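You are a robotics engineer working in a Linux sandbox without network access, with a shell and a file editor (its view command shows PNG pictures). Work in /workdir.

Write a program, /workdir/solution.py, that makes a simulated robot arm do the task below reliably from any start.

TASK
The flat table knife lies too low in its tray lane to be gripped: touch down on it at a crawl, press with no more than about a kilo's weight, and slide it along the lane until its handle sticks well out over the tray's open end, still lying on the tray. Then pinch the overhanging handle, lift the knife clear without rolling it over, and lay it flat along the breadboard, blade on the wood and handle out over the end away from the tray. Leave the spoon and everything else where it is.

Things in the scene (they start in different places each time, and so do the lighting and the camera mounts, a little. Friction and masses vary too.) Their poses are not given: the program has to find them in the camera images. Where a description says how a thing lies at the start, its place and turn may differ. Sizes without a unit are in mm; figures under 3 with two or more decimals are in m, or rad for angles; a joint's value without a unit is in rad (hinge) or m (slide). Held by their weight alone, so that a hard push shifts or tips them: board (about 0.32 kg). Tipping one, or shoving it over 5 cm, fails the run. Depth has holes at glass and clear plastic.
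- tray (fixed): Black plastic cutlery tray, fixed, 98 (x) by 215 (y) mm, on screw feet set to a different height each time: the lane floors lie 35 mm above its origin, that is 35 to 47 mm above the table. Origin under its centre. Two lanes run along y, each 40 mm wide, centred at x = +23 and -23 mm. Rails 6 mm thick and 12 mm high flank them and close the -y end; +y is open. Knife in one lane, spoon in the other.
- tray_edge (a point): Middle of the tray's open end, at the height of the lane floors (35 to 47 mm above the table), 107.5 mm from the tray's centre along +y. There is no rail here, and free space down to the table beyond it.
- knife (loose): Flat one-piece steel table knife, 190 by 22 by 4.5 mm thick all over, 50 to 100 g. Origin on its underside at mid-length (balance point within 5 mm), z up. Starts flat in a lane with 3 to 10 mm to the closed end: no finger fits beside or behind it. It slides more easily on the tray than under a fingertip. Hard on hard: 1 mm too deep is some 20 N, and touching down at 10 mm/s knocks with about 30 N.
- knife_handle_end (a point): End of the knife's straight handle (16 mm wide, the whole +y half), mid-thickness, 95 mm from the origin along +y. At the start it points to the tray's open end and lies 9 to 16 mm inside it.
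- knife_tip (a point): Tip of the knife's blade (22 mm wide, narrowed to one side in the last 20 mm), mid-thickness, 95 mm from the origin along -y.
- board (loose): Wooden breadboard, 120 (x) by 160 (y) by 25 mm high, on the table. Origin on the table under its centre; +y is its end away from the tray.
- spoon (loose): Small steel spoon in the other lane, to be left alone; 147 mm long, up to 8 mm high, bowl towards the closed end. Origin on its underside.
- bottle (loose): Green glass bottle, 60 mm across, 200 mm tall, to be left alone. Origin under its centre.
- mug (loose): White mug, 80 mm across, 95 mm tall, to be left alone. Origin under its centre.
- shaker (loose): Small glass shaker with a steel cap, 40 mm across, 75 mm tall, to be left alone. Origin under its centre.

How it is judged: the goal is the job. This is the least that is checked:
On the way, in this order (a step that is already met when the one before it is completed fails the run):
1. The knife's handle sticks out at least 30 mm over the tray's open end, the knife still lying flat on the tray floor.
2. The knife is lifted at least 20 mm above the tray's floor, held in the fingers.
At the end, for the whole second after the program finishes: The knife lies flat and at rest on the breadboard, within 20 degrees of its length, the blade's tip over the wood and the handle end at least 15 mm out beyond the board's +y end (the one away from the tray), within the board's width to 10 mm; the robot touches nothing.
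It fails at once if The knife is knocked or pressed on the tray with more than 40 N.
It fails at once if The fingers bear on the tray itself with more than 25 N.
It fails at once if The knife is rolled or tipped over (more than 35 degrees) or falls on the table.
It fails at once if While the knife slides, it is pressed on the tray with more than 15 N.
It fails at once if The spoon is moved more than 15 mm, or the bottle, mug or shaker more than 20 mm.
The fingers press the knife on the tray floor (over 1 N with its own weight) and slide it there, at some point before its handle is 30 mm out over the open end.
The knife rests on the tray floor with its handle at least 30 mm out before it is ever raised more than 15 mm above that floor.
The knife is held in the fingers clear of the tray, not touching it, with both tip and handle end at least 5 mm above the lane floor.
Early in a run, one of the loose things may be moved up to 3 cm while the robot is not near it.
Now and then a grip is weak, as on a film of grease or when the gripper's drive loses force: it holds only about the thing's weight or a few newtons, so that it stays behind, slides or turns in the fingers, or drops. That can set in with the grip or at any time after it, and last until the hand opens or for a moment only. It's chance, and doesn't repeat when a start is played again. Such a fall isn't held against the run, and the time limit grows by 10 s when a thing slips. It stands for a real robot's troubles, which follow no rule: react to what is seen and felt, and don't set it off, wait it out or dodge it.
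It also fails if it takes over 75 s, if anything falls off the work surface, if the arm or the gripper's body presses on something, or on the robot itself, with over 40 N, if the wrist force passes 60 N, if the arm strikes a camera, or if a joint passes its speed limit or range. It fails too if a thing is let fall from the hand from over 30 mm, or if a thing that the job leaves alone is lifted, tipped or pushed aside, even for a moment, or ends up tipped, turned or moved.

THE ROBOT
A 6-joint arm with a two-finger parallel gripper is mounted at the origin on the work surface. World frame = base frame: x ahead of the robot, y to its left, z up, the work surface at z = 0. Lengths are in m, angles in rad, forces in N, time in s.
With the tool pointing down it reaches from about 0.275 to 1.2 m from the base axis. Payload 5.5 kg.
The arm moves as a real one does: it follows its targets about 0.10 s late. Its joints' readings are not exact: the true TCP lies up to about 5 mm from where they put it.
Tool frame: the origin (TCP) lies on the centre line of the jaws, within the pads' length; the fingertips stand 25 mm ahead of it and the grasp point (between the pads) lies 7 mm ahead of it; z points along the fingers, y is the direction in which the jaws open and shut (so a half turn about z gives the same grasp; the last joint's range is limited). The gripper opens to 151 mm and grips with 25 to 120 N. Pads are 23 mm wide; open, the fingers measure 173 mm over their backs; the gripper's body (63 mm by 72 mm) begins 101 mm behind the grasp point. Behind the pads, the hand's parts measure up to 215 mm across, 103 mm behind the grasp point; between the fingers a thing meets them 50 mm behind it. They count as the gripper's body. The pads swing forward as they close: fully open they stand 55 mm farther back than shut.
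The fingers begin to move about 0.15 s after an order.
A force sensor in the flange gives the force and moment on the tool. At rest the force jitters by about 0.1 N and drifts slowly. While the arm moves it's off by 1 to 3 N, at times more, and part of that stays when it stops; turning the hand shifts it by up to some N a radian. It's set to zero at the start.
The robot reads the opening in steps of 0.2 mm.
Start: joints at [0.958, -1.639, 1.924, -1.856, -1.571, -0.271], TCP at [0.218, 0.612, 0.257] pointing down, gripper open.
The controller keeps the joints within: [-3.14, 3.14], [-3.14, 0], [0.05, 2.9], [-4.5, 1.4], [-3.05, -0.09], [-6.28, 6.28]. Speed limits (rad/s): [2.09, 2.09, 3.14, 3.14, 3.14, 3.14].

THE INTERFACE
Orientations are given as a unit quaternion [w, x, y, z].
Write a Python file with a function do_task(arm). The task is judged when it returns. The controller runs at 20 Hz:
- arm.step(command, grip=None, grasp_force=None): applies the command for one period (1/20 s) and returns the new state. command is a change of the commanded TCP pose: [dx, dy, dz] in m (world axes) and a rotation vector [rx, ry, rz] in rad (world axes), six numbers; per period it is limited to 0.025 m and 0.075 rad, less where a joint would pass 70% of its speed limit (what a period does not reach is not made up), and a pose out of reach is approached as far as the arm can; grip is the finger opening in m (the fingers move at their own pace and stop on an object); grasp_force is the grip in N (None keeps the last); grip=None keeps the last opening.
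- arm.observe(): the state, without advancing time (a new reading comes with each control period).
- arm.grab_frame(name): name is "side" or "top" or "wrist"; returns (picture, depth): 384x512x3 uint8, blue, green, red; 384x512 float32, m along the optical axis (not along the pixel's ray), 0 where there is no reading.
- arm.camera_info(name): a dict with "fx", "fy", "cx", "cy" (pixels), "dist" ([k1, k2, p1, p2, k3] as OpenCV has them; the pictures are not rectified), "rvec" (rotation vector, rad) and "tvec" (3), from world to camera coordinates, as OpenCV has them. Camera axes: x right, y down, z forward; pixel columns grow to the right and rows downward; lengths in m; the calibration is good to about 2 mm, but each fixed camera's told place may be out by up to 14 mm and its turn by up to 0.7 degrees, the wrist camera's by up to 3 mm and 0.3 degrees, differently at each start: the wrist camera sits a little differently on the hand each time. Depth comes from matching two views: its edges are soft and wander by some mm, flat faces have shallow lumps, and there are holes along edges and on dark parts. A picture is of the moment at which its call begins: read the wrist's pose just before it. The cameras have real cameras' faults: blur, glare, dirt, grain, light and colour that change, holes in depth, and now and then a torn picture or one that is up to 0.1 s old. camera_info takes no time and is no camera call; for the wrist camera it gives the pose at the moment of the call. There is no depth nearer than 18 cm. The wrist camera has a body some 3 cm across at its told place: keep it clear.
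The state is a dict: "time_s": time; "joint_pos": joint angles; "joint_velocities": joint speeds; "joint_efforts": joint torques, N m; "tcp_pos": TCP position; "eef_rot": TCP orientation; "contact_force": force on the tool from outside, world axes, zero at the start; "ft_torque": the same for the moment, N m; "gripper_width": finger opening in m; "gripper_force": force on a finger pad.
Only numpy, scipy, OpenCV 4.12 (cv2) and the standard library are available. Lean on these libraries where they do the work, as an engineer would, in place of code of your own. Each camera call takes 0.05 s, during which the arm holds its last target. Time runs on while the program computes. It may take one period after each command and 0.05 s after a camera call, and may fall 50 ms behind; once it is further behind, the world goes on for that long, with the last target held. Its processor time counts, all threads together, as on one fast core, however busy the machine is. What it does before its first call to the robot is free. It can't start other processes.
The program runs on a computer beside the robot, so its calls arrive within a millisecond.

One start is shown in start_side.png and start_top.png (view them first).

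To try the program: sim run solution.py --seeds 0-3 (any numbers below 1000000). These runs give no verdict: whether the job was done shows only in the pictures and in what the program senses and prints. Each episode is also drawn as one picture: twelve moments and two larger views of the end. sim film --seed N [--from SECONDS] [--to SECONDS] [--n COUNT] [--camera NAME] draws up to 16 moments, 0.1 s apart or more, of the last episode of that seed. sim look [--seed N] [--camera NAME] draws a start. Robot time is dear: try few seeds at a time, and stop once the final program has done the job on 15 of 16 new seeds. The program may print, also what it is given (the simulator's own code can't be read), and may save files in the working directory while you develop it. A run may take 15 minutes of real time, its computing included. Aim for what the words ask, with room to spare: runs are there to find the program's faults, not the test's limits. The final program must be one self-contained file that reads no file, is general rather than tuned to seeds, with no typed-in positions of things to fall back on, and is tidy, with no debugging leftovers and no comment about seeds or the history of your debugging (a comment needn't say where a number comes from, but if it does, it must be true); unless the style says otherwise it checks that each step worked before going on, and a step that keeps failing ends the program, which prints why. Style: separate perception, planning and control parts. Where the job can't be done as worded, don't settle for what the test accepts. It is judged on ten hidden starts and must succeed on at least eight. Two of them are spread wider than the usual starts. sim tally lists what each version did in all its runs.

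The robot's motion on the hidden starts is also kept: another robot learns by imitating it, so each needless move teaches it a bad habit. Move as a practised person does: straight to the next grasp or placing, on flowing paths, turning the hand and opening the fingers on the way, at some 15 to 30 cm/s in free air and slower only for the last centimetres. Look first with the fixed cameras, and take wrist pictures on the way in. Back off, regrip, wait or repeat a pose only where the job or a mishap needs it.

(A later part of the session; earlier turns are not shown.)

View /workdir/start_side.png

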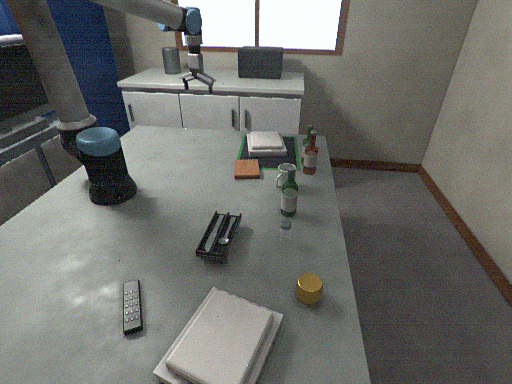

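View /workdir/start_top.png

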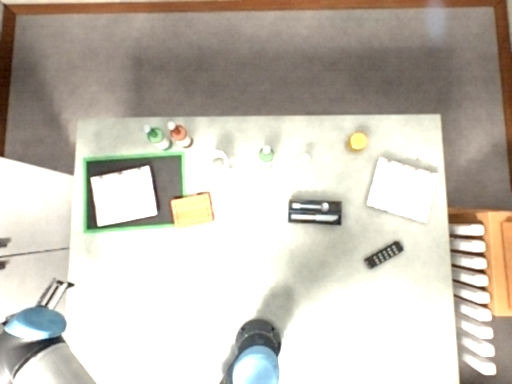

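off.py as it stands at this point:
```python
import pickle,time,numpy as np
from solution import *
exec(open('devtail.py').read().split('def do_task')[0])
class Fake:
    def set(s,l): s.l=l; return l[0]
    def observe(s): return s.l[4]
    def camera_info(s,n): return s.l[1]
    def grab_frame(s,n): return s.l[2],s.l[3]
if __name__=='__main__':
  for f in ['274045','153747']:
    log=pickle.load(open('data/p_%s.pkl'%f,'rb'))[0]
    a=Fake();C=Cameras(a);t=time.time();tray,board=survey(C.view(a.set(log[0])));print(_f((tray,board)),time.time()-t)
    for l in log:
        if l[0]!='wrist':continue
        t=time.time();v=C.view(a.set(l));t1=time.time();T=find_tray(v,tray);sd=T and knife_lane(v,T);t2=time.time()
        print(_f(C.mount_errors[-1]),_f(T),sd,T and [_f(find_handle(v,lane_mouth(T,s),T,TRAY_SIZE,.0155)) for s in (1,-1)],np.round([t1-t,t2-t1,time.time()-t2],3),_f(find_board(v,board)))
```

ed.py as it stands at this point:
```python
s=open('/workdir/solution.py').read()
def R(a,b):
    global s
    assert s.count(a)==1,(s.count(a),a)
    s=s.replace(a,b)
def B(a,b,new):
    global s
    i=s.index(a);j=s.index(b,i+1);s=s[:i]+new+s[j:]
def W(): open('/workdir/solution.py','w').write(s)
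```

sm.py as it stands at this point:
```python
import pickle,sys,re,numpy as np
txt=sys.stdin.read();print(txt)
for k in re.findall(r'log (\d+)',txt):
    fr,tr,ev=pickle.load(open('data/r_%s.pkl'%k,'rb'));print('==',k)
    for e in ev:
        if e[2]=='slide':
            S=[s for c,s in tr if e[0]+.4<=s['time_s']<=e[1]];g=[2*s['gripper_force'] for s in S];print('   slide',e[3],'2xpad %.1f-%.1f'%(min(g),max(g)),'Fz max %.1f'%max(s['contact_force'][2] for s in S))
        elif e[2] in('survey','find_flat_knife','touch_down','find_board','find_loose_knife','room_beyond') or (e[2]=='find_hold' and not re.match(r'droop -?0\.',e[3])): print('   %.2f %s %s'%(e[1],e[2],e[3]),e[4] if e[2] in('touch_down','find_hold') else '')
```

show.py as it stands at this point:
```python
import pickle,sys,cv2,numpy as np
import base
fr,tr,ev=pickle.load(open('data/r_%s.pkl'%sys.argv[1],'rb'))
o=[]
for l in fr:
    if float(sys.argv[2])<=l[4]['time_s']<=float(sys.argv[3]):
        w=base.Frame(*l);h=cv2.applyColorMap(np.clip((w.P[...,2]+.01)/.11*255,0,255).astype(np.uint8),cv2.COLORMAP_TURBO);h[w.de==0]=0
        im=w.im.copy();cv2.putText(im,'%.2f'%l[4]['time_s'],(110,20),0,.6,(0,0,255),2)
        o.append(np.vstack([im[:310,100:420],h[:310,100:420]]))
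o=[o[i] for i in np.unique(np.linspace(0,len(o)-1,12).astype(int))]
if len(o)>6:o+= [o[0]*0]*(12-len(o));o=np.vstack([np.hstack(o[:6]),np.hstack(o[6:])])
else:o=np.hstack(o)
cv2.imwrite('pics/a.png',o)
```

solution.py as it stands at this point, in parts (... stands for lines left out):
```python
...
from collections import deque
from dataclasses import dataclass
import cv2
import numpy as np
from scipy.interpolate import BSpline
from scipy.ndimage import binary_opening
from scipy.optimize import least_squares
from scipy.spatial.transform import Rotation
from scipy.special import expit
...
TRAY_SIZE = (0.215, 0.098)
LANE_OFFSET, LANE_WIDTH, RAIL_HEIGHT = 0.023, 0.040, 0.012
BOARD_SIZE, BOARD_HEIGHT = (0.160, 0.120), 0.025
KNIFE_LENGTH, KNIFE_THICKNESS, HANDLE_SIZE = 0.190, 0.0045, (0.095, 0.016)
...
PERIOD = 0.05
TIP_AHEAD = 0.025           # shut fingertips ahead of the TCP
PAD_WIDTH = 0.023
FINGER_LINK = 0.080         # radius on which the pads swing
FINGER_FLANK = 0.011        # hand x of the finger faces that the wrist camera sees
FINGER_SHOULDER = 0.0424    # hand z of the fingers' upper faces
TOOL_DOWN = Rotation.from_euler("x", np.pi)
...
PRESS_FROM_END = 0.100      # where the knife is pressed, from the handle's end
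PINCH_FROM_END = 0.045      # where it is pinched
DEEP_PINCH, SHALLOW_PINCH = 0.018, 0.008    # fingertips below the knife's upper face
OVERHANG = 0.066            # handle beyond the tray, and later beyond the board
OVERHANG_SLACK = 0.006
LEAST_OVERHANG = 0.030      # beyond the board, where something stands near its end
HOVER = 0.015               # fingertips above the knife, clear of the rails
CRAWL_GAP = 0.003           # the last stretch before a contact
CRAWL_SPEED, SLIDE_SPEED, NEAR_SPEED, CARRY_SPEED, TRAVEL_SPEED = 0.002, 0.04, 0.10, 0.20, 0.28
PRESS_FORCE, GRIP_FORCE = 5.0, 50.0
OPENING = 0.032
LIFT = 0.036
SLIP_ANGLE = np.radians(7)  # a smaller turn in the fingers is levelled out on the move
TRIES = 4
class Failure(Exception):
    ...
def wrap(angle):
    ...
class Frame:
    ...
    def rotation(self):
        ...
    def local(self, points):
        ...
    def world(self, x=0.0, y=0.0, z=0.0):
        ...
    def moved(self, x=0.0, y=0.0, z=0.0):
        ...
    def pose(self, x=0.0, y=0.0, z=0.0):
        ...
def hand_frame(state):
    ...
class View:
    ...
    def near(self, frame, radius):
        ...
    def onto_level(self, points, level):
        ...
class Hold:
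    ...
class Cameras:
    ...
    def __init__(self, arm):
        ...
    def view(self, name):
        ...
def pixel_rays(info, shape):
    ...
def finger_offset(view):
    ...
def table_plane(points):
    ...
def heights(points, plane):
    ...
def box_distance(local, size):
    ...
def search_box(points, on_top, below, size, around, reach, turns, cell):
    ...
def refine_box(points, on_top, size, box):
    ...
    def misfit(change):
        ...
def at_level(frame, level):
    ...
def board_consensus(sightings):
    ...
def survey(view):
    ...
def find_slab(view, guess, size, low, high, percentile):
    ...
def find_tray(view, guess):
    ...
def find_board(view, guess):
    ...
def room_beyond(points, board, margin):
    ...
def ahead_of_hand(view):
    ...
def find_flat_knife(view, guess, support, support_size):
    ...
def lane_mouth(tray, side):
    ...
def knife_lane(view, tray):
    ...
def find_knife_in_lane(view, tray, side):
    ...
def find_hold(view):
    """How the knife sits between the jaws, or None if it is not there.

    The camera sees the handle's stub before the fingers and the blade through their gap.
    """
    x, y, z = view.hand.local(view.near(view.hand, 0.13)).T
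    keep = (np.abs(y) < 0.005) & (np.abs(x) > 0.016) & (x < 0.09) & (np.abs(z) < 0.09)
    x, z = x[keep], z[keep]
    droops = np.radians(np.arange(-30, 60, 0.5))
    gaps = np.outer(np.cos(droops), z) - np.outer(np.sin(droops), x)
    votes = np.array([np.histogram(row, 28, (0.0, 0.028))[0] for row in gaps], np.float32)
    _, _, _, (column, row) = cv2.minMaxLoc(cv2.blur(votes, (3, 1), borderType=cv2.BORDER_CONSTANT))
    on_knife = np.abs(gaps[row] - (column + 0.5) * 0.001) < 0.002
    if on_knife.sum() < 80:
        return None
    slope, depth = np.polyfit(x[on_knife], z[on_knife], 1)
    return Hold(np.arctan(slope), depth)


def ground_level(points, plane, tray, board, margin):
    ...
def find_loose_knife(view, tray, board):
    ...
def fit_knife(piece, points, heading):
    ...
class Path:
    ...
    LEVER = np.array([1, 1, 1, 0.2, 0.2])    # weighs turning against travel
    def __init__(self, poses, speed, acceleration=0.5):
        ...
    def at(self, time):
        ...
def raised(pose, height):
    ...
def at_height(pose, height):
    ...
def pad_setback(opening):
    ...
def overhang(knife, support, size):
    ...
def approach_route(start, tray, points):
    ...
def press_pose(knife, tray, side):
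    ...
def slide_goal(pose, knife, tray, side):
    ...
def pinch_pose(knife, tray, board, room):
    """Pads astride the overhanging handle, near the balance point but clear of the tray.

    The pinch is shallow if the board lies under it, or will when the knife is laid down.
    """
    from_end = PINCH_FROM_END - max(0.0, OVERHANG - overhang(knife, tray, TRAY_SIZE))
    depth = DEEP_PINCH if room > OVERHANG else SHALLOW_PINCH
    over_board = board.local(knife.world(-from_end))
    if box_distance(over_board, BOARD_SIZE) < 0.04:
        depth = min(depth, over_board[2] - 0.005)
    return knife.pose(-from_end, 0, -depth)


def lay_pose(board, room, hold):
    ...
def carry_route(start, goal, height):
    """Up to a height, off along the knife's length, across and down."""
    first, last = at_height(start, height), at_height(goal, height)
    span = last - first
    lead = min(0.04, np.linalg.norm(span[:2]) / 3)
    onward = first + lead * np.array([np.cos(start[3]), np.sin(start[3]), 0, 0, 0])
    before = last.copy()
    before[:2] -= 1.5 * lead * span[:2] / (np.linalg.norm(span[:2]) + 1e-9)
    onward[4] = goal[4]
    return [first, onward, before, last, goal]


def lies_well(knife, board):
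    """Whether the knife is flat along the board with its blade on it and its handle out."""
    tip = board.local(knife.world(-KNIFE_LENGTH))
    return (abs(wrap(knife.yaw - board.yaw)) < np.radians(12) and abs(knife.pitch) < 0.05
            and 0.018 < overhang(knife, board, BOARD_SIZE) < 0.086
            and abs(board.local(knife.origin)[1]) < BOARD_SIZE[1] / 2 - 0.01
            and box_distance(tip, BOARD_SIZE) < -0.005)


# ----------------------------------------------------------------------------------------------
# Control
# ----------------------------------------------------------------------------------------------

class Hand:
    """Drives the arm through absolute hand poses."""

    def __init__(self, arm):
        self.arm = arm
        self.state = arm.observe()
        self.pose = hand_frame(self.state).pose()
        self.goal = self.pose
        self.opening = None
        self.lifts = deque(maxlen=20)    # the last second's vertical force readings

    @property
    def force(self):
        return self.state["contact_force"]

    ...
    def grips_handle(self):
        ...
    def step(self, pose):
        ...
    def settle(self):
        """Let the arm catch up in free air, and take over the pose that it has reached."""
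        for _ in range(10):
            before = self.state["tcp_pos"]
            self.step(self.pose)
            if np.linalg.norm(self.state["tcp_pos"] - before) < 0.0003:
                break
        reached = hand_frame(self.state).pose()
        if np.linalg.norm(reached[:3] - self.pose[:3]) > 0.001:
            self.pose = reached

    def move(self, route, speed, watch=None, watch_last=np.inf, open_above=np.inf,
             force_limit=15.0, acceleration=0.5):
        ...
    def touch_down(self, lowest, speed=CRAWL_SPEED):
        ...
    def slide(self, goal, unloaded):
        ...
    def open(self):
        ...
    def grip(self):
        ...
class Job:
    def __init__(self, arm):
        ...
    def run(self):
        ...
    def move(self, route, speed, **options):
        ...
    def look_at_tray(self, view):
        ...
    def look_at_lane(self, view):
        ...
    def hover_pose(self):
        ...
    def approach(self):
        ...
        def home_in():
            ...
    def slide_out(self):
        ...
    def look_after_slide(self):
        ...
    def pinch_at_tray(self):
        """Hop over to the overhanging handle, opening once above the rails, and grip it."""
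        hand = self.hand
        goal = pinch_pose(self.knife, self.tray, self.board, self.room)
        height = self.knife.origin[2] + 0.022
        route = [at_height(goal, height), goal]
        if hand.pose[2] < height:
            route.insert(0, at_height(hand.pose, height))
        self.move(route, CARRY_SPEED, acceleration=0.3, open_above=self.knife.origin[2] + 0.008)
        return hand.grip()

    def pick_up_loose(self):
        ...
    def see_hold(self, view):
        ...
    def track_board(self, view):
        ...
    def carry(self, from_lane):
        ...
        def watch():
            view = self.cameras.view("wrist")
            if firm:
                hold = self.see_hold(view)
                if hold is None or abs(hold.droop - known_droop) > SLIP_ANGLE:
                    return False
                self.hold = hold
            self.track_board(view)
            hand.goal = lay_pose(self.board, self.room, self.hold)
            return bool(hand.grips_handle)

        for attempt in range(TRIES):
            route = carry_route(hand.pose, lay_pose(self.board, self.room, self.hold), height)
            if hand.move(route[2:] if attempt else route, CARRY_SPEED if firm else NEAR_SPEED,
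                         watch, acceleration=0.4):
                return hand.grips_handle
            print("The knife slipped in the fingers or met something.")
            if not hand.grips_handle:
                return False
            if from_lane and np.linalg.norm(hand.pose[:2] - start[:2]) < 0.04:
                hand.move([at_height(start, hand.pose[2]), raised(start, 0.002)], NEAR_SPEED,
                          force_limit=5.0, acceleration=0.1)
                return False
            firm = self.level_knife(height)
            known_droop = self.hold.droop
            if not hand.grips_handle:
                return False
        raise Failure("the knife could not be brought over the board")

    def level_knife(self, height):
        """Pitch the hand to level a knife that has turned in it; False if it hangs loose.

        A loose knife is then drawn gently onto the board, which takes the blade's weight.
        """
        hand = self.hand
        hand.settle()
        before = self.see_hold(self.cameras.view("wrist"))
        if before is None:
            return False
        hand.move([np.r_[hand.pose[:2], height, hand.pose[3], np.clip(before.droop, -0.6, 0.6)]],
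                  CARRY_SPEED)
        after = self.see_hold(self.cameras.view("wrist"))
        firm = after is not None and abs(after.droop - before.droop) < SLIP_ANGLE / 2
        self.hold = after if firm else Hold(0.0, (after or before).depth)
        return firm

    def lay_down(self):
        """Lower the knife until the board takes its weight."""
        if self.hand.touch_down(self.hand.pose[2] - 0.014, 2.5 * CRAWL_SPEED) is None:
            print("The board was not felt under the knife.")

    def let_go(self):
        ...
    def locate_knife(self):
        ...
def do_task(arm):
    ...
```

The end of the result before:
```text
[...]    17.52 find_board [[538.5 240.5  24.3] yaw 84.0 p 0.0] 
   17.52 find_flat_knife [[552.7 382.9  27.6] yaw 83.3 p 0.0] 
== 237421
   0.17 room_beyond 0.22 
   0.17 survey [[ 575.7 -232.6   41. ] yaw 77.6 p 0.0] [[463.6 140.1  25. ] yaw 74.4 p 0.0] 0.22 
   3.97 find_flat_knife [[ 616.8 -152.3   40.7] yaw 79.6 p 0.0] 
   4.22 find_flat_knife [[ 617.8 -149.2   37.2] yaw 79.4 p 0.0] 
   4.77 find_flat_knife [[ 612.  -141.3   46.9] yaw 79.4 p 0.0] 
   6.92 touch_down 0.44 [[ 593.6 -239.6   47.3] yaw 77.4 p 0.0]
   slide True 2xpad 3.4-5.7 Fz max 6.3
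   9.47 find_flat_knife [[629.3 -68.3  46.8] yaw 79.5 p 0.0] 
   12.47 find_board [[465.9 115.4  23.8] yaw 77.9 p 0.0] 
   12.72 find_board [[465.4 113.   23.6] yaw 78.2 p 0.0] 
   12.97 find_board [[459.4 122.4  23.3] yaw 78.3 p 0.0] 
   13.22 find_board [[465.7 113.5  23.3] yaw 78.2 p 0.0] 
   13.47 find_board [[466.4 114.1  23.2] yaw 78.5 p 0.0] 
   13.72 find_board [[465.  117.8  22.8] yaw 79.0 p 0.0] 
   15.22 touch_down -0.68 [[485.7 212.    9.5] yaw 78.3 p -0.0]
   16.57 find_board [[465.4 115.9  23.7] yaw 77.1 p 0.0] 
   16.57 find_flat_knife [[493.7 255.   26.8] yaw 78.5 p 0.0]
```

```bash
cd /workdir; cat > lo.py <<'E'
from off import *
import sys,solution
fr,tr,ev=pickle.load(open('data/r_92897.pkl','rb'))
a=Fake();C=Cameras(a);tray,board,_=survey(C.view(a.set(fr[0])))
o=[]
for l in fr[1:]:
    v=C.view(a.set(l))
    if l[4]['time_s']>15.5:
        board=find_board(v,board);P=v.near(v.hand,.26);P=P[P[:,2]<.11];P=P[P[:,2]>.0025+ground_level(P,table_plane(v.points),tray,board,.006)]
        m=np.zeros((520,512,3),np.uint8);ij=((P[:,:2]-v.hand.origin[:2]+.26)/.00102).astype(int);m[519-ij[:,1],ij[:,0]]=255
        o.append(np.vstack([l[2],m]));print(_f(find_loose_knife(v,tray,board)),table_plane(v.points))
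cv2.imwrite('pics/a.png',np.hstack(o))
E
python3 lo.py; cp data/r_92897.pkl data/r_cramped.pkl; sed -i s/r_92897/r_cramped/ lo.py
```

View /workdir/pics/a.png

```text
Traceback (most recent call last):
  File "/workdir/lo.py", line 11, in <module>
    o.append(np.vstack([l[2],m]));print(_f(find_loose_knife(v,tray,board)),table_plane(v.points))
                                        ^^
NameError: name '_f' is not defined. Did you mean: '_'?
```

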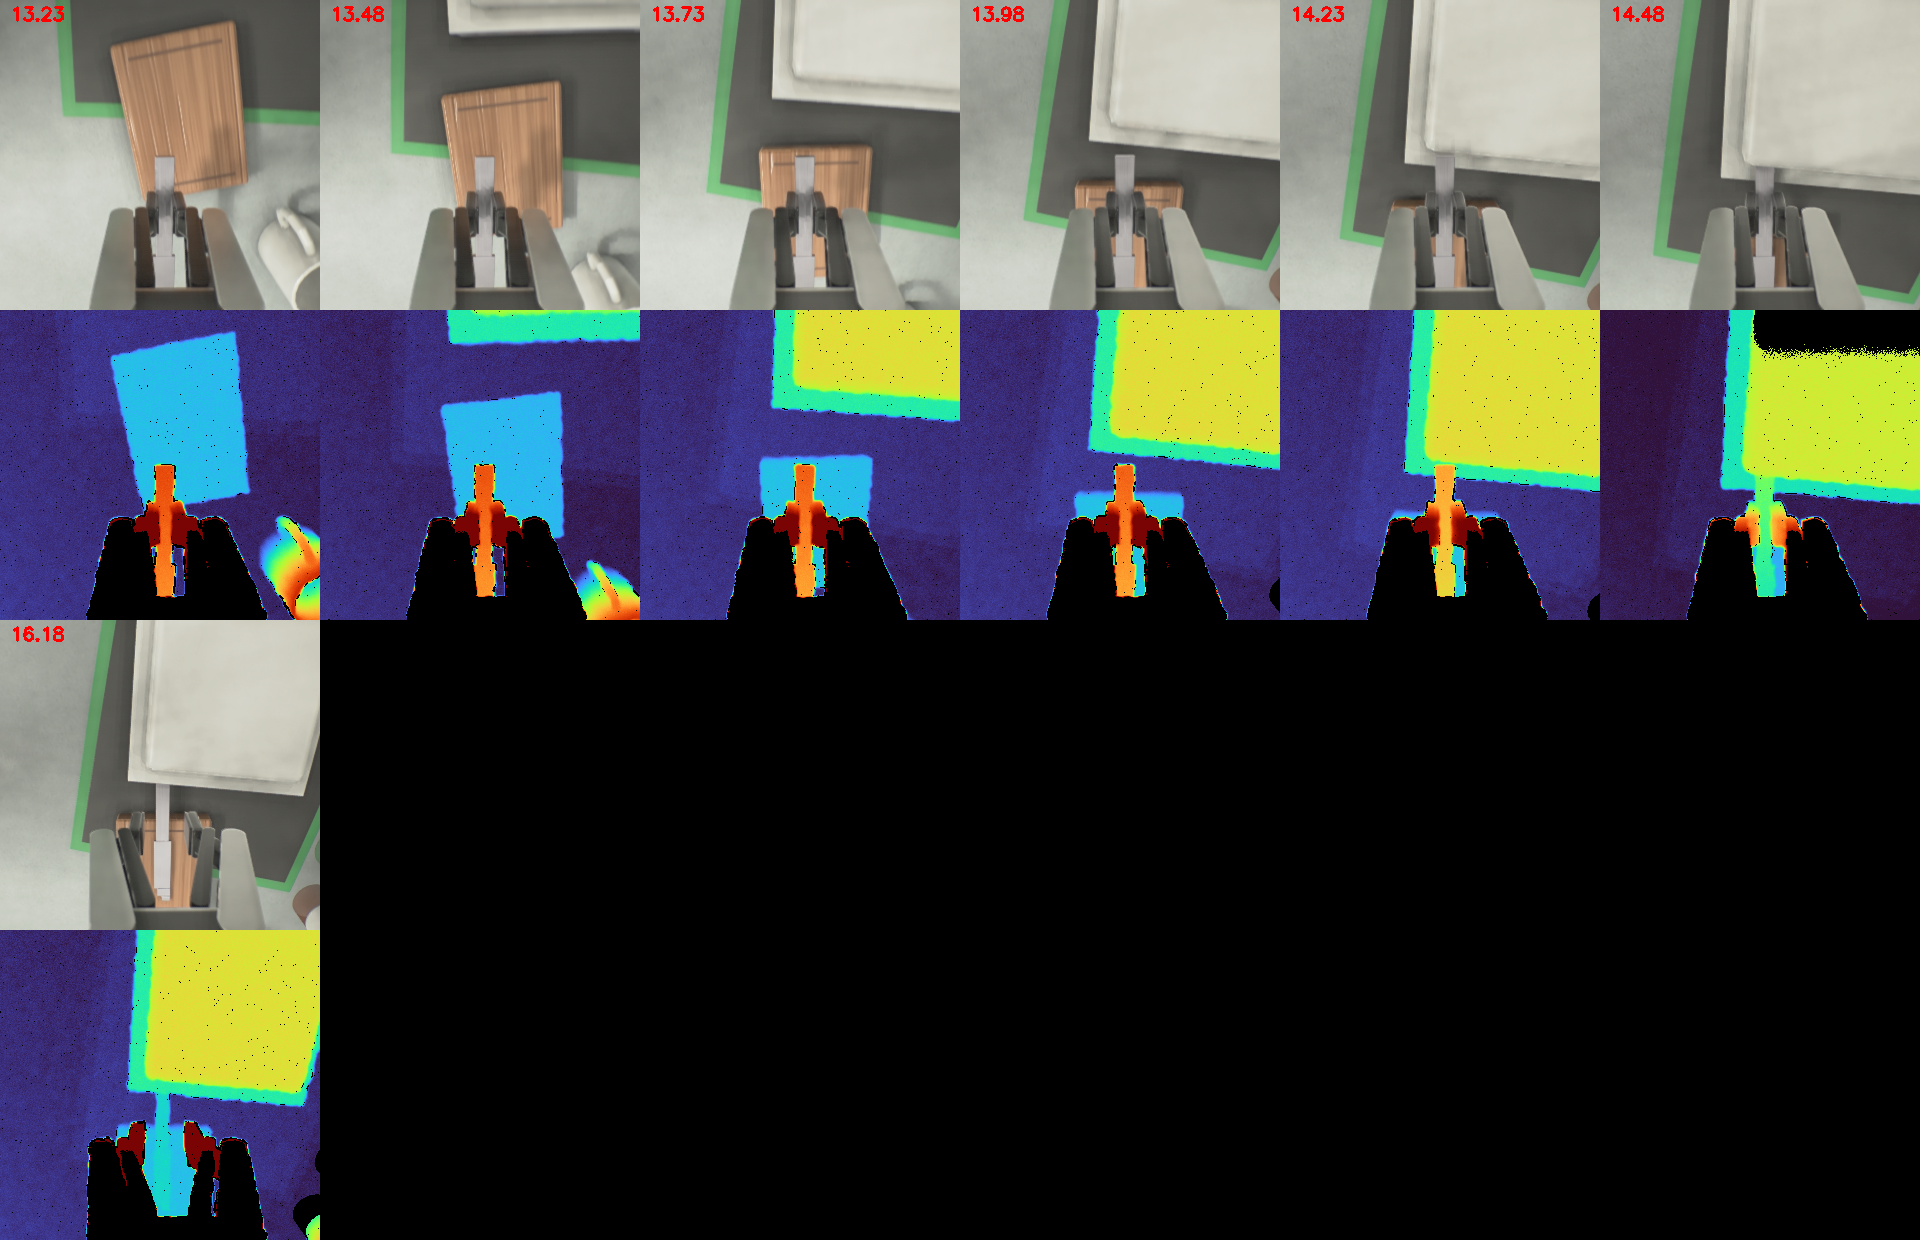

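```bash
cd /workdir; sed -i '1a from off import _f' lo.py; python3 lo.py
```

View /workdir/pics/a.png

```text
None [-0.00490731 -0.00525288  0.0018538 ]
None [-0.00618806 -0.0043355   0.0009814 ]
None [-0.00655832 -0.00430225  0.00082369]
None [-0.00506789 -0.00558193  0.00095872]
```

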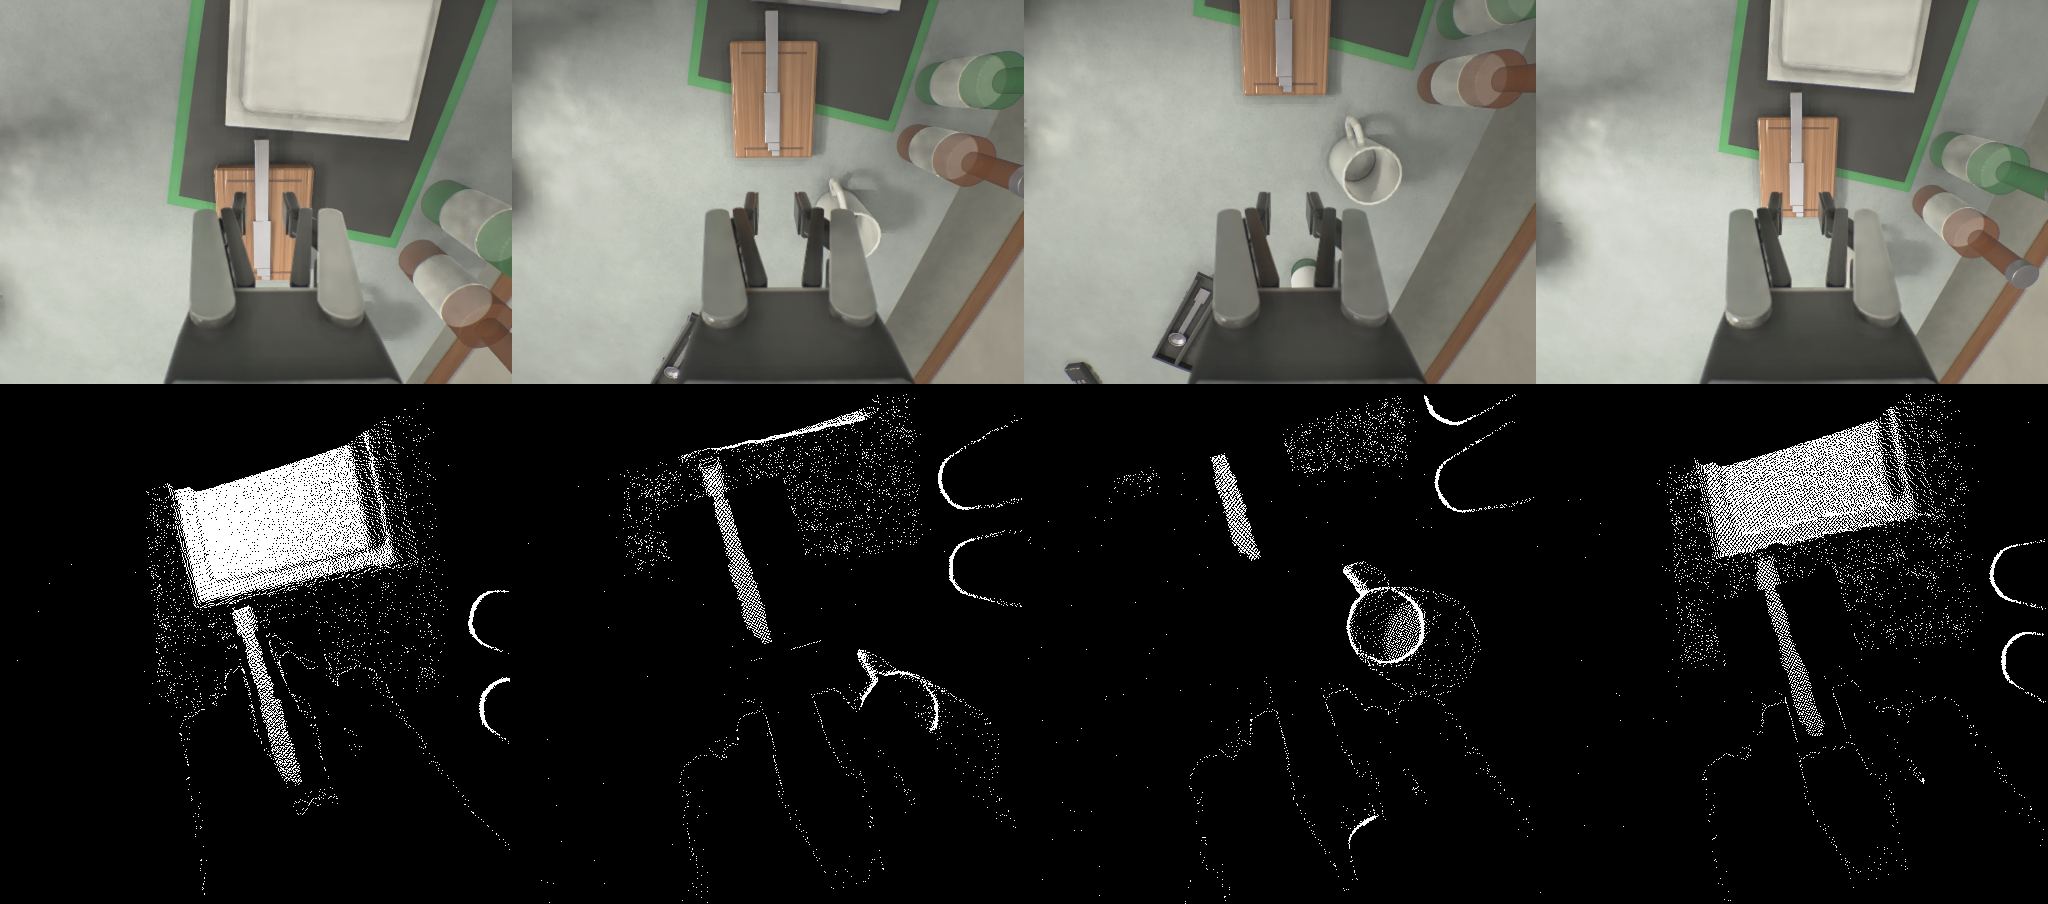

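```bash
cd /workdir; python3 - <<'E'
from ed import *
R("LEAST_OVERHANG = 0.030      # beyond the board, where something stands near its end","LEAST_OVERHANG = 0.044      # beyond a cramped board; under 0.03 the tip would leave the wood")
R("max(room - 0.008,","max(room - 0.004,")
R("0.018 < overhang(knife, board, BOARD_SIZE) < 0.086","0.03 < overhang(knife, board, BOARD_SIZE) < 0.086")
R("box_distance(tip, BOARD_SIZE) < -0.005","box_distance(tip, BOARD_SIZE) < -0.003")
R("    points: np.ndarray\n","    points: np.ndarray\n    valid: np.ndarray    # the pixels that they come from\n")
R("[0], eye, hand)","[0], depth > 0, eye, hand)")
B("    cell, radius = 0.002","def fit_knife",'''    points = view.points
    ground = ground_level(points, table_plane(points), tray, board, 0.006)
    proud = (points[:, 2] > ground + 0.0028) & (points[:, 2] < min(0.1, view.hand.origin[2] - 0.01))
    mask = np.zeros(view.valid.shape, np.uint8)
    mask[view.valid] = proud
    mask = cv2.morphologyEx(cv2.medianBlur(mask, 5), cv2.MORPH_OPEN, np.ones((5, 5), np.uint8))
    labels = cv2.connectedComponents(mask)[1][view.valid][proud]
    points = points[proud]
    pieces = [points[labels == label] for label in np.flatnonzero(np.bincount(labels) > 200) if label]
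    for piece in sorted(pieces, key=lambda piece: abs(view.hand.local(piece.mean(axis=0))[1])):
        knife = fit_knife(piece, points, view.hand.yaw)
        if knife and end_in_sight(view, knife):
            return knife
    return None


def end_in_sight(view, knife):
    """Whether the view goes on past the handle's end, so that it is the true end."""
    points = view.near(knife, 0.05)
    points = view.onto_level(points[points[:, 2] < knife.origin[2] - 0.002], knife.origin[2])
    return np.sum(box_distance(knife.moved(0.008).local(points), (0.012, 0.012)) < 0) > 25


''')
R("not 0.13 < along[-8]","not 0.11 < along[-8]")
B("        if self.look_at_lane(view):\n            return True\n        spot","def do_task",'''        lookout = at_level(view.hand, 0.17)
        for back in (None, 0.11, 0.22, 0.0):
            if back is not None:
                self.move([at_height(self.hand.pose, lookout.origin[2]), lookout.pose(-back)],
                          TRAVEL_SPEED)
                self.hand.settle()
                view = self.cameras.view("wrist")
                self.board = find_board(view, self.board) or self.board
            if self.look_at_lane(view):
                return True
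            knife = find_loose_knife(view, self.tray, self.board)
            if knife:
                self.knife = knife
                return False
        raise Failure("the knife was not found again")


''')
R('''        self.move([at_height(self.hand.pose, self.tray.origin[2] + 0.06)], CARRY_SPEED)''','''        pose = self.hand.pose
        clear = np.r_[pose[:2], max(self.tray.origin[2] + 0.06, pose[2]), pose[3], 0.0]
        self.move([clear], CARRY_SPEED)''')
R('''    if core.sum() < 100:
        return None
''','''    if core.sum() < 100 or np.percentile(np.abs(rise[core] - KNIFE_THICKNESS), 75) > 0.0025:
        return None
''')
R('''        self.move([raised(astride, 0.05), astride], CARRY_SPEED''','''        above = at_height(astride, max(astride[2], self.tray.origin[2]) + 0.05)
        self.move([above, raised(astride, 0.03), astride], CARRY_SPEED''')
W()
E
python3 lo.py
cat > inj.py <<'E'

_MODES={274045:('drop',.09,.4),153747:('weak',.15,99),25520:('drop',.16,.4),232263:('weak',0,99),237421:('weak',.13,.35)}
def inject(rec,grip):
    kind,dist,dur=_MODES[int(abs(rec.fr[0][1]['tvec'][0])*1e7)]; s=rec.a.observe(); d=rec.__dict__
    if d.get('over'): return grip
    if 'p0' not in d:
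        if s['gripper_force']>40: rec.p0=s['tcp_pos']
        return grip
    if 't0' not in d and np.linalg.norm(s['tcp_pos']-rec.p0)>max(dist,.0003): rec.t0=s['time_s']; print('inject',kind,rec.t0)
    if 't0' in d:
        if grip>0 or s['time_s']>rec.t0+dur: rec.over=True; return grip
        return .022 if kind=='drop' else .01578
    return grip
E
cat solution.py devtail.py inj.py > dev_inj.py; (sim run dev_inj.py --seeds 2-3; sim run dev_inj.py --seeds 6) | python3 sm.py | grep -v 'room_beyond'
```

```text
None [-0.00490731 -0.00525288  0.0018538 ]
[[560.8 409.7  25.3] yaw 107.2 p 0.1] [-0.00618806 -0.0043355   0.0009814 ]
None [-0.00655832 -0.00430225  0.00082369]
None [-0.00506789 -0.00558193  0.00095872]
seed 2: ran (21.06 s, 0.16 s of it while the program computed)
  peaks (forces smoothed over 0.04 s; joint_speed as a share of its limit): {'wrist_N': 5.88, 'joint_speed': 0.34}
  printed:
    inject weak 12.7333
    The knife slipped in the fingers or met something.
    Done: the knife lies on the board.
    log 153747
seed 3: ran (24.97 s, 0.07 s of it while the program computed)
  peaks (forces smoothed over 0.04 s; joint_speed as a share of its limit): {'wrist_N': 8.5, 'joint_speed': 0.34}
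  printed:
    inject drop 13.275
    The knife slipped in the fingers or met something.
    The knife is not in its place yet: taking it again.
    Done: the knife lies on the board.
    log 25520
seed 2 drawn, picture: /workdir/pics/film_21_2.png
seed 3 drawn, picture: /workdir/pics/film_21_3.png
2 run
seed 6: ran (22.11 s, 0.11 s of it while the program computed)
  peaks (forces smoothed over 0.04 s; joint_speed as a share of its limit): {'wrist_N': 6.8, 'joint_speed': 0.33}
  printed:
    inject weak 11.4583
    The knife slipped in the fingers or met something.
    The knife is not in its place yet: taking it again.
    Done: the knife lies on the board.
    log 232263
seed 6 drawn, picture: /workdir/pics/film_22_6.png
1 run

== 153747
   0.13 survey [[ 534.2 -224.6   41. ] yaw 76.2 p 0.0] [[480.1 259.7  25. ] yaw 106.9 p 0.0] inf 
   3.68 find_flat_knife [[ 563.9 -137.5   46.5] yaw 73.4 p 0.0] 
   3.93 find_flat_knife [[ 567.1 -148.3   37.8] yaw 74.2 p 0.0] 
   4.53 find_flat_knife [[ 563.1 -136.7   47.1] yaw 74.9 p 0.0] 
   6.88 touch_down 0.52 [[ 537.1 -233.3   47.2] yaw 75.4 p 0.0]
   slide True 2xpad 3.4-5.7 Fz max 6.0
   9.48 find_flat_knife [[583.  -63.9  47. ] yaw 74.6 p 0.0] 
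   13.23 find_hold droop 33.9 depth 18.0 [[510.3 130.   65.6] yaw 92.0 p 0.1]
   13.53 find_hold droop 33.7 depth 18.2 [[506.1 141.   65.5] yaw 93.0 p 0.1]
   14.58 find_hold droop 51.5 depth 17.9 [[505.9 141.2  65.1] yaw 93.0 p 33.4]
   14.83 find_board None 
   15.08 find_board None 
   15.33 find_board None 
   15.58 find_board [[476.9 263.7  23.7] yaw 106.5 p 0.0] 
   15.83 find_board [[476.9 263.3  23.6] yaw 106.3 p 0.0] 
   16.08 find_board [[477.  263.5  23.5] yaw 106.2 p 0.0] 
   16.33 find_board [[477.1 263.4  23.4] yaw 106.1 p 0.0] 
   16.58 find_board [[477.3 263.7  23.3] yaw 106.2 p 0.0] 
   16.83 find_board [[478.  263.6  23.1] yaw 107.0 p 0.0] 
   17.08 find_board [[475.6 270.4  23. ] yaw 107.1 p 0.0] 
   18.33 touch_down 0.37 [[448.8 360.3  11.2] yaw 106.3 p -0.0]
   19.68 find_board [[475.6 267.   23.9] yaw 105.2 p 0.0] 
   19.68 find_flat_knife [[435.9 402.7  27.1] yaw 105.9 p 0.0] 
== 25520
   0.12 survey [[ 509.8 -243.5   41. ] yaw 94.7 p 0.0] [[432.1 220.8  25. ] yaw 81.7 p 0.0] 0.25 
   3.67 find_flat_knife [[ 523.4 -135.5   47.4] yaw 91.9 p 0.0] 
   3.92 find_flat_knife [[ 523.2 -135.5   47.7] yaw 92.1 p 0.0] 
   4.47 find_flat_knife [[ 523.6 -136.2   48. ] yaw 92.0 p 0.0] 
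   7.38 touch_down 0.20 [[ 527.2 -236.2   47. ] yaw 92.6 p 0.0]
   slide True 2xpad 3.6-5.6 Fz max 5.8
   10.03 find_flat_knife [[521.1 -55.5  47.9] yaw 91.4 p 0.0] 
   13.53 find_board [[446.3 227.2  23.9] yaw 83.1 p 0.0] 
   13.78 find_hold droop -7.8 depth -31.8 [[484.2 157.4  66.1] yaw 85.9 p 0.1]
   15.18 find_board [[447.4 215.8  24. ] yaw 82.6 p 0.0] 
   15.18 find_flat_knife None 
   15.18 find_flat_knife None 
   15.18 find_loose_knife [[486.5 162.8  33.5] yaw 84.3 p -8.9] 
   18.93 touch_down None [[482.1 118.9  16.8] yaw 84.3 p -8.9]
   19.52 find_board [[447.4 218.8  25.9] yaw 82.5 p 0.0] 
   19.77 find_board [[447.  216.1  23.8] yaw 82.7 p 0.0] 
   20.02 find_board [[446.8 216.2  23.7] yaw 82.9 p 0.0] 
   20.27 find_board [[447.6 215.9  23.8] yaw 82.7 p 0.0] 
   20.52 find_board [[446.7 224.3  23.7] yaw 82.8 p 0.0] 
   20.77 find_board [[449.1 216.9  23.9] yaw 83.7 p 0.0] 
   21.02 find_board [[446.5 220.7  23.9] yaw 78.5 p 0.0] 
   22.38 touch_down -0.61 [[459.6 316.2  19.6] yaw 82.7 p 0.2]
   23.68 find_board [[449.3 218.5  25.1] yaw 82.9 p 0.0] 
   23.68 find_flat_knife [[465.2 363.7  28.2] yaw 82.3 p 0.0] 
== 232263
   0.11 survey [[ 541.6 -227.3   41. ] yaw 85.6 p 0.0] [[521.1 173.   25. ] yaw 75.8 p 0.0] 0.18 
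   3.66 find_flat_knife [[ 525.9 -123.5   42. ] yaw 86.0 p 0.0] 
   3.91 find_flat_knife [[ 524.7 -133.3   31.5] yaw 86.0 p 0.0] 
   4.56 find_flat_knife [[ 526.1 -123.4   42.1] yaw 85.6 p 0.0] 
   7.06 touch_down 0.40 [[ 518.5 -223.1   41.9] yaw 86.0 p 0.0]
   slide True 2xpad 3.4-5.3 Fz max 6.6
   9.61 find_flat_knife [[531.9 -47.1  42.1] yaw 85.9 p 0.0] 
   11.86 find_hold droop 9.2 depth 18.1 [[529.3 -84.5  52.8] yaw 85.9 p 0.0]
   14.31 find_board None 
   14.31 find_flat_knife None 
   14.31 find_flat_knife [[530.5 -46.2  42.1] yaw 86.1 p 0.0] 
   17.16 find_board [[543.5 173.6  23.1] yaw 74.9 p 0.0] 
   17.41 find_board [[543.2 170.2  23.2] yaw 74.4 p 0.0] 
   17.66 find_board [[544.3 170.4  23.4] yaw 75.3 p 0.0] 
   17.91 find_board [[545.2 171.5  23.5] yaw 74.8 p 0.0] 
   18.16 find_board [[545.  173.1  23.6] yaw 73.6 p 0.0] 
   19.46 touch_down -0.22 [[570.5 267.6  10.2] yaw 74.8 p -0.1]
   20.76 find_board [[545.7 172.8  24.7] yaw 75.8 p 0.0] 
   20.76 find_flat_knife [[580.6 311.6  27.7] yaw 75.4 p 0.0]
```

```bash
cd /workdir; sim film --seed 2 --from 12.6 --to 19.5 --n 12 | tee /tmp/o; cp $(grep -o '/workdir.*png' /tmp/o) pics/b.png; sim run dev_inj.py --seeds 10 | python3 sm.py | grep -v room_; sed -i "s/25520:('drop',.16/25520:('drop',.10/" inj.py; cat solution.py devtail.py inj.py > dev_inj.py; sim run dev_inj.py --seeds 3 | python3 sm.py | grep -v room_
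```

View /workdir/pics/b.png

```text
picture: /workdir/pics/part_0_2.png
seed 10: ran (19.05 s, 0.15 s of it while the program computed)
  peaks (forces smoothed over 0.04 s; joint_speed as a share of its limit): {'wrist_N': 34.75, 'joint_speed': 0.32}
  printed:
    inject weak 12.8
    The knife slipped in the fingers or met something.
    Done: the knife lies on the board.
    log 237421
seed 10 drawn, picture: /workdir/pics/film_23_10.png
1 run

== 237421
   0.15 survey [[ 575.7 -232.6   41. ] yaw 77.6 p 0.0] [[463.6 140.1  25. ] yaw 74.4 p 0.0] 0.22 
   3.95 find_flat_knife [[ 616.2 -151.9   41. ] yaw 80.1 p 0.0] 
   4.20 find_flat_knife [[ 612.1 -140.9   46.9] yaw 79.5 p 0.0] 
   4.75 find_flat_knife [[ 612.2 -141.    47.1] yaw 79.5 p 0.0] 
   7.00 touch_down 0.53 [[ 594.  -239.3   47.4] yaw 77.7 p -0.0]
   slide True 2xpad 3.0-5.8 Fz max 6.2
   9.65 find_flat_knife [[628.7 -67.8  47. ] yaw 80.1 p 0.0] 
   12.65 find_board [[465.8 115.4  24.1] yaw 77.9 p 0.0] 
   12.90 find_board [[465.7 113.3  23.8] yaw 78.3 p 0.0] 
   13.15 find_board [[459.5 122.7  23.6] yaw 78.1 p 0.0] 
   13.40 find_hold droop 33.5 depth 18.3 [[533.1 104.   64.5] yaw 79.3 p 0.2]
   13.70 find_hold droop 33.3 depth 17.7 [[527.8 114.7  64.4] yaw 79.1 p 0.3]
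   14.75 find_hold droop 33.6 depth 17.5 [[527.6 114.9  65.3] yaw 79.1 p 33.1]
   15.00 find_hold droop 33.7 depth 17.5 [[525.1 120.3  65.5] yaw 79.0 p 33.3]
   15.00 find_board [[464.9 126.9  25. ] yaw 81.9 p 0.0] 
   15.25 find_hold droop 33.7 depth 17.7 [[512.3 146.6  65.6] yaw 78.5 p 33.5]
   15.25 find_board [[465.8 126.4  25. ] yaw 82.3 p 0.0] 
   15.50 find_hold droop 33.6 depth 17.7 [[495.7 181.1  65.5] yaw 78.3 p 33.7]
   15.50 find_board [[465.4 127.3  24.9] yaw 81.7 p 0.0] 
   15.75 find_hold droop 33.6 depth 17.7 [[485.2 200.2  55.7] yaw 79.3 p 33.6]
   15.75 find_board [[465.9 128.2  24.4] yaw 82.7 p 0.0] 
   16.00 find_hold droop 33.6 depth 17.7 [[478.9 207.5  28.1] yaw 80.9 p 33.6]
   16.15 touch_down -0.07 [[477.8 208.   19.2] yaw 81.4 p 33.6]
   17.70 find_board [[463.6 123.5  23.8] yaw 81.3 p 0.0] 
   17.70 find_flat_knife [[483.3 261.7  27. ] yaw 82.8 p 0.0] 
seed 3: ran (24.45 s, 0.15 s of it while the program computed)
  peaks (forces smoothed over 0.04 s; joint_speed as a share of its limit): {'wrist_N': 14.88, 'joint_speed': 0.34}
  printed:
    inject drop 12.6833
    The knife slipped in the fingers or met something.
    The knife is not in its place yet: taking it again.
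    Done: the knife lies on the board.
    log 25520
seed 3 drawn, picture: /workdir/pics/film_24_3.png
1 run

== 25520
   0.13 survey [[ 509.8 -243.5   41. ] yaw 94.7 p 0.0] [[432.1 220.8  25. ] yaw 81.7 p 0.0] 0.25 
   3.68 find_flat_knife [[ 523.3 -135.7   46.6] yaw 92.0 p 0.0] 
   3.93 find_flat_knife [[ 530.3 -144.4   37.9] yaw 91.9 p 0.0] 
   4.53 find_flat_knife [[ 523.8 -135.4   47.4] yaw 91.8 p 0.0] 
   7.13 touch_down 0.37 [[ 527.  -235.4   47. ] yaw 92.6 p 0.0]
   slide True 2xpad 3.5-5.9 Fz max 6.1
   9.78 find_flat_knife [[520.7 -57.3  47.2] yaw 91.9 p 0.0] 
   12.03 find_hold droop 4.0 depth 16.4 [[522.  -94.6  58.1] yaw 91.9 p 0.5]
   12.28 find_hold droop 4.0 depth 16.4 [[520.7 -75.3  66.7] yaw 91.8 p 2.7]
   12.53 find_hold droop 4.1 depth 16.4 [[513.9 -35.1  67.1] yaw 90.9 p 3.8]
   12.78 find_hold droop 4.1 depth 16.4 [[504.4  13.5  67.2] yaw 89.5 p 4.0]
   13.03 find_hold None [[494.5  62.1  67.3] yaw 88.1 p 4.1]
   13.08 find_hold None [[492.8  69.4  67.3] yaw 87.9 p 4.0]
   13.33 find_hold droop -6.9 depth -28.7 [[491.9  74.1  67.3] yaw 87.8 p 4.1]
   15.13 find_board [[446.8 218.2  23.2] yaw 83.4 p 0.0] 
   15.13 find_flat_knife None 
   15.13 find_flat_knife None 
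   15.13 find_loose_knife [[491.2  99.3   3. ] yaw 90.2 p 0.0] 
   17.78 touch_down 0.05 [[491.4  54.3  -3.6] yaw 90.2 p 0.0]
   19.53 find_board [[447.5 218.9  23.2] yaw 83.2 p 0.0] 
   19.78 find_board [[447.7 216.   23.2] yaw 82.8 p 0.0] 
   20.03 find_board [[448.  215.6  23.3] yaw 82.9 p 0.0] 
   20.28 find_board [[449.1 216.8  23.3] yaw 83.2 p 0.0] 
   20.53 find_board [[447.2 222.7  23.1] yaw 81.2 p 0.0] 
   21.83 touch_down -0.63 [[460.  315.9  24. ] yaw 82.9 p 0.1]
   23.08 find_board [[449.2 218.5  24.5] yaw 82.8 p 0.0] 
   23.08 find_flat_knife [[464.3 361.3  27.6] yaw 83.1 p 0.0]
```

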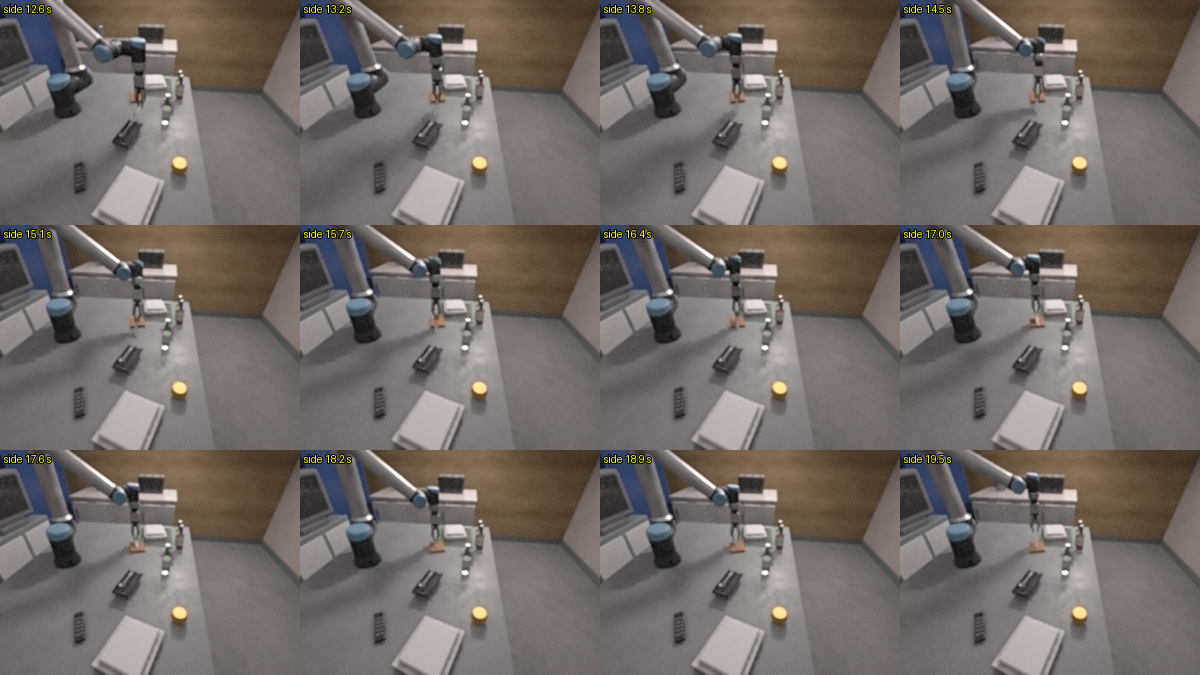

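```bash
cd /workdir; python3 - <<'E'
from ed import *
R("    if on_knife.sum() < 80:\n","    if on_knife.sum() < 80 or np.ptp(x[on_knife]) < 0.012:\n")
R("    return Hold(np.arctan(slope), depth)","    return Hold(np.arctan(slope), depth) if 0.0 < depth < 0.035 else None")
R("DEEP_PINCH if room > OVERHANG else","DEEP_PINCH if room > OVERHANG + 0.015 else")
R("at_height(goal, height)\n    span","at_height(goal, height - 0.01)\n    span")
R('''def lies_well''','''def tip_level(hand, hold):
    """Height of the held knife's tip, at its underside."""
    knife = Frame(hand.world(z=hold.depth), hand.yaw, hand.pitch - hold.droop)
    return knife.world(PINCH_FROM_END - KNIFE_LENGTH, 0, -KNIFE_THICKNESS)[2]


def lies_well''')
B("            if hand.move(route[2:]","    def lay_down",'''            if hand.move(route[2:] if attempt else route, CARRY_SPEED if firm else NEAR_SPEED,
                         watch, acceleration=0.2 if attempt else 0.4):
                return hand.grips_handle
            print("The knife slipped in the fingers or met something.")
            hand.settle()
            hold = self.see_hold(self.cameras.view("wrist"))
            if not hand.grips_handle:
                return False
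            dragging = not hold or tip_level(hand.frame, hold) < self.tray.origin[2] + 0.004
            if dragging and from_lane and np.linalg.norm(hand.pose[:2] - start[:2]) < 0.05:
                self.put_back(start, hold)
                return False
            firm = bool(hold) and self.level_knife(hold, height)
            known_droop = self.hold.droop
            self.sightings = []    # the knife may have nudged the board
        raise Failure("the knife could not be brought over the board")

    def put_back(self, pinch, hold):
        """Lower a poorly held knife into its lane again, allowing for how far it has slid."""
        rest = at_height(pinch, self.knife.origin[2] - (hold.depth if hold else 0.0))
        if self.hand.move([at_height(pinch, self.hand.pose[2]), raised(rest, CRAWL_GAP + 0.001)],
                          NEAR_SPEED, force_limit=7.0, acceleration=0.1):
            self.hand.touch_down(rest[2], 2 * CRAWL_SPEED)

    def level_knife(self, before, height):
        """Pitch the hand to level a knife that has turned in it; False if it hangs loose.

        A loose knife is then drawn gently onto the board, which takes the blade's weight.
        """
        hand = self.hand
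        hand.move([np.r_[hand.pose[:2], height, hand.pose[3], np.clip(before.droop, -0.6, 0.6)]],
                  CARRY_SPEED)
        after = self.see_hold(self.cameras.view("wrist"))
        firm = after is not None and abs(after.droop - before.droop) < SLIP_ANGLE / 2
        self.hold = after if firm else Hold(0.0, (after or before).depth)
        return firm

''')
R('''    @property
    def force(self):''','''    @property
    def frame(self):
        return hand_frame(self.state)

    @property
    def force(self):''')
R("self.pose = hand_frame(self.state).pose()","self.pose = self.frame.pose()")
R("reached = hand_frame(self.state).pose()","reached = self.frame.pose()")
W()
E
cat > sc.py <<'E'
from off import *
import glob,solution
sb=solution.search_box
def spy(points,on,below,size,*a):
    b,s=sb(points,on,below,size,*a); k=box_distance(b.local(points),size)>.03
    print('%.2f/%.2f'%(s,sb(points[k],on[k],below[k],size,*a)[1]),end='  '); return b,s
solution.search_box=spy
for f in sorted(glob.glob('data/r_[0-9]*.pkl')):
    fr=pickle.load(open(f,'rb'))[0];a=Fake();survey(Cameras(a).view(a.set(fr[0])));print(f,fr[0][2].mean().round())
E
python3 sc.py; cat solution.py devtail.py > dev.py; cat dev.py inj.py > dev_inj.py; (sim run dev_inj.py --seeds 10; sim run dev.py --seeds 4) | python3 sm.py | grep -v 'room_\|find_hold'
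```

```text
0.80/0.50  0.82/0.30  data/r_153747.pkl 43.0
0.85/0.51  0.81/0.30  data/r_208122.pkl 188.0
0.85/0.51  0.83/0.30  data/r_232263.pkl 109.0
0.82/0.51  0.81/0.30  data/r_237421.pkl 137.0
0.83/0.49  0.81/0.30  data/r_25520.pkl 108.0
0.82/0.53  0.83/0.29  data/r_274045.pkl 127.0
0.80/0.47  0.82/0.29  data/r_344045.pkl 49.0
0.84/0.53  0.82/0.29  data/r_56271.pkl 110.0
0.83/0.48  0.83/0.29  data/r_67593.pkl 147.0
0.81/0.48  0.79/0.29  data/r_92897.pkl 112.0
seed 10: ran (23.42 s, 0.17 s of it while the program computed)
  peaks (forces smoothed over 0.04 s; joint_speed as a share of its limit): {'wrist_N': 5.9, 'joint_speed': 0.32}
  printed:
    The knife slipped in the fingers or met something.
    The knife is not in its place yet: taking it again.
    inject weak 16.0667
    The knife slipped in the fingers or met something.
    Done: the knife lies on the board.
    log 237421
seed 10 drawn, picture: /workdir/pics/film_25_10.png
1 run
seed 4: ran (17.22 s, 0.07 s of it while the program computed)
  peaks (forces smoothed over 0.04 s; joint_speed as a share of its limit): {'wrist_N': 7.34, 'joint_speed': 0.31}
  printed:
    Done: the knife lies on the board.
    log 92897
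seed 4 drawn, picture: /workdir/pics/film_26_4.png
1 run

== 237421
   0.17 survey [[ 575.7 -232.6   41. ] yaw 77.6 p 0.0] [[463.6 140.1  25. ] yaw 74.4 p 0.0] 0.22 
   3.97 find_flat_knife [[ 616.8 -152.3   40.7] yaw 79.6 p 0.0] 
   4.22 find_flat_knife [[ 617.8 -149.2   37.2] yaw 79.4 p 0.0] 
   4.77 find_flat_knife [[ 612.  -141.3   46.9] yaw 79.4 p 0.0] 
   6.92 touch_down 0.44 [[ 593.6 -239.6   47.3] yaw 77.4 p 0.0]
   slide True 2xpad 3.4-5.7 Fz max 6.3
   9.47 find_flat_knife [[629.3 -68.3  46.8] yaw 79.5 p 0.0] 
   13.32 find_board [[465.4 114.2  24.1] yaw 78.0 p 0.0] 
   13.32 find_flat_knife None 
   13.32 find_flat_knife [[628.8 -62.2  46.8] yaw 80.7 p 0.0] 
   15.97 find_board [[465.9 115.5  23.7] yaw 78.0 p 0.0] 
   16.22 find_board [[465.6 113.3  23.6] yaw 78.0 p 0.0] 
   17.97 find_board [[467.1 115.9  24.9] yaw 78.4 p 0.0] 
   18.22 find_board [[467.2 116.5  24.9] yaw 78.5 p 0.0] 
   18.47 find_board [[468.1 117.   24.8] yaw 78.8 p 0.0] 
   18.72 find_board [[468.1 117.9  24.7] yaw 78.4 p 0.0] 
   18.97 find_board [[468.6 118.9  24.5] yaw 78.8 p 0.0] 
   19.22 find_board [[468.7 119.3  24.2] yaw 78.6 p 0.0] 
   20.52 touch_down -0.15 [[486.8 209.8  13.6] yaw 78.6 p 30.5]
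   22.07 find_board [[468.9 117.1  23.6] yaw 79.8 p 0.0] 
   22.07 find_flat_knife [[495.3 261.5  26.8] yaw 78.7 p 0.0] 
== 92897
   0.12 survey [[ 566.1 -203.    41. ] yaw 75.2 p 0.0] [[575.  318.7  25. ] yaw 105.0 p 0.0] 0.03 
   3.17 find_flat_knife [[ 619.2 -118.7   43.5] yaw 75.3 p 0.0] 
   3.67 find_flat_knife [[ 619.5 -119.5   47. ] yaw 74.9 p 0.0] 
   3.92 find_flat_knife [[ 621.9 -124.2   44.6] yaw 73.9 p 0.0] 
   4.42 find_flat_knife [[ 619.1 -118.2   48.2] yaw 74.8 p 0.0] 
   6.38 touch_down 0.38 [[ 592.9 -214.5   49.1] yaw 75.1 p 0.0]
   slide True 2xpad 3.6-5.5 Fz max 5.6
   8.93 find_flat_knife [[639.6 -44.8  48.3] yaw 74.8 p 0.0] 
   12.82 find_board [[589.9 320.3  21. ] yaw 107.4 p 0.0] 
   13.07 find_board [[596.6 301.6  21.5] yaw 106.4 p 0.0] 
   13.32 find_board [[596.9 301.9  21.8] yaw 106.1 p 0.0] 
   13.57 find_board [[596.8 302.6  21.9] yaw 105.9 p 0.0] 
   13.82 find_board [[590.3 304.5  21.9] yaw 98.5 p 0.0] 
   14.07 find_board [[595.6 304.6  22.3] yaw 104.0 p 0.0] 
   14.68 touch_down -0.35 [[574.7 377.8  23.2] yaw 106.0 p -0.1]
   15.93 find_board [[597.7 302.7  22.8] yaw 106.4 p 0.0] 
   15.93 find_flat_knife [[559.8 420.1  26.3] yaw 106.8 p 0.0]
```

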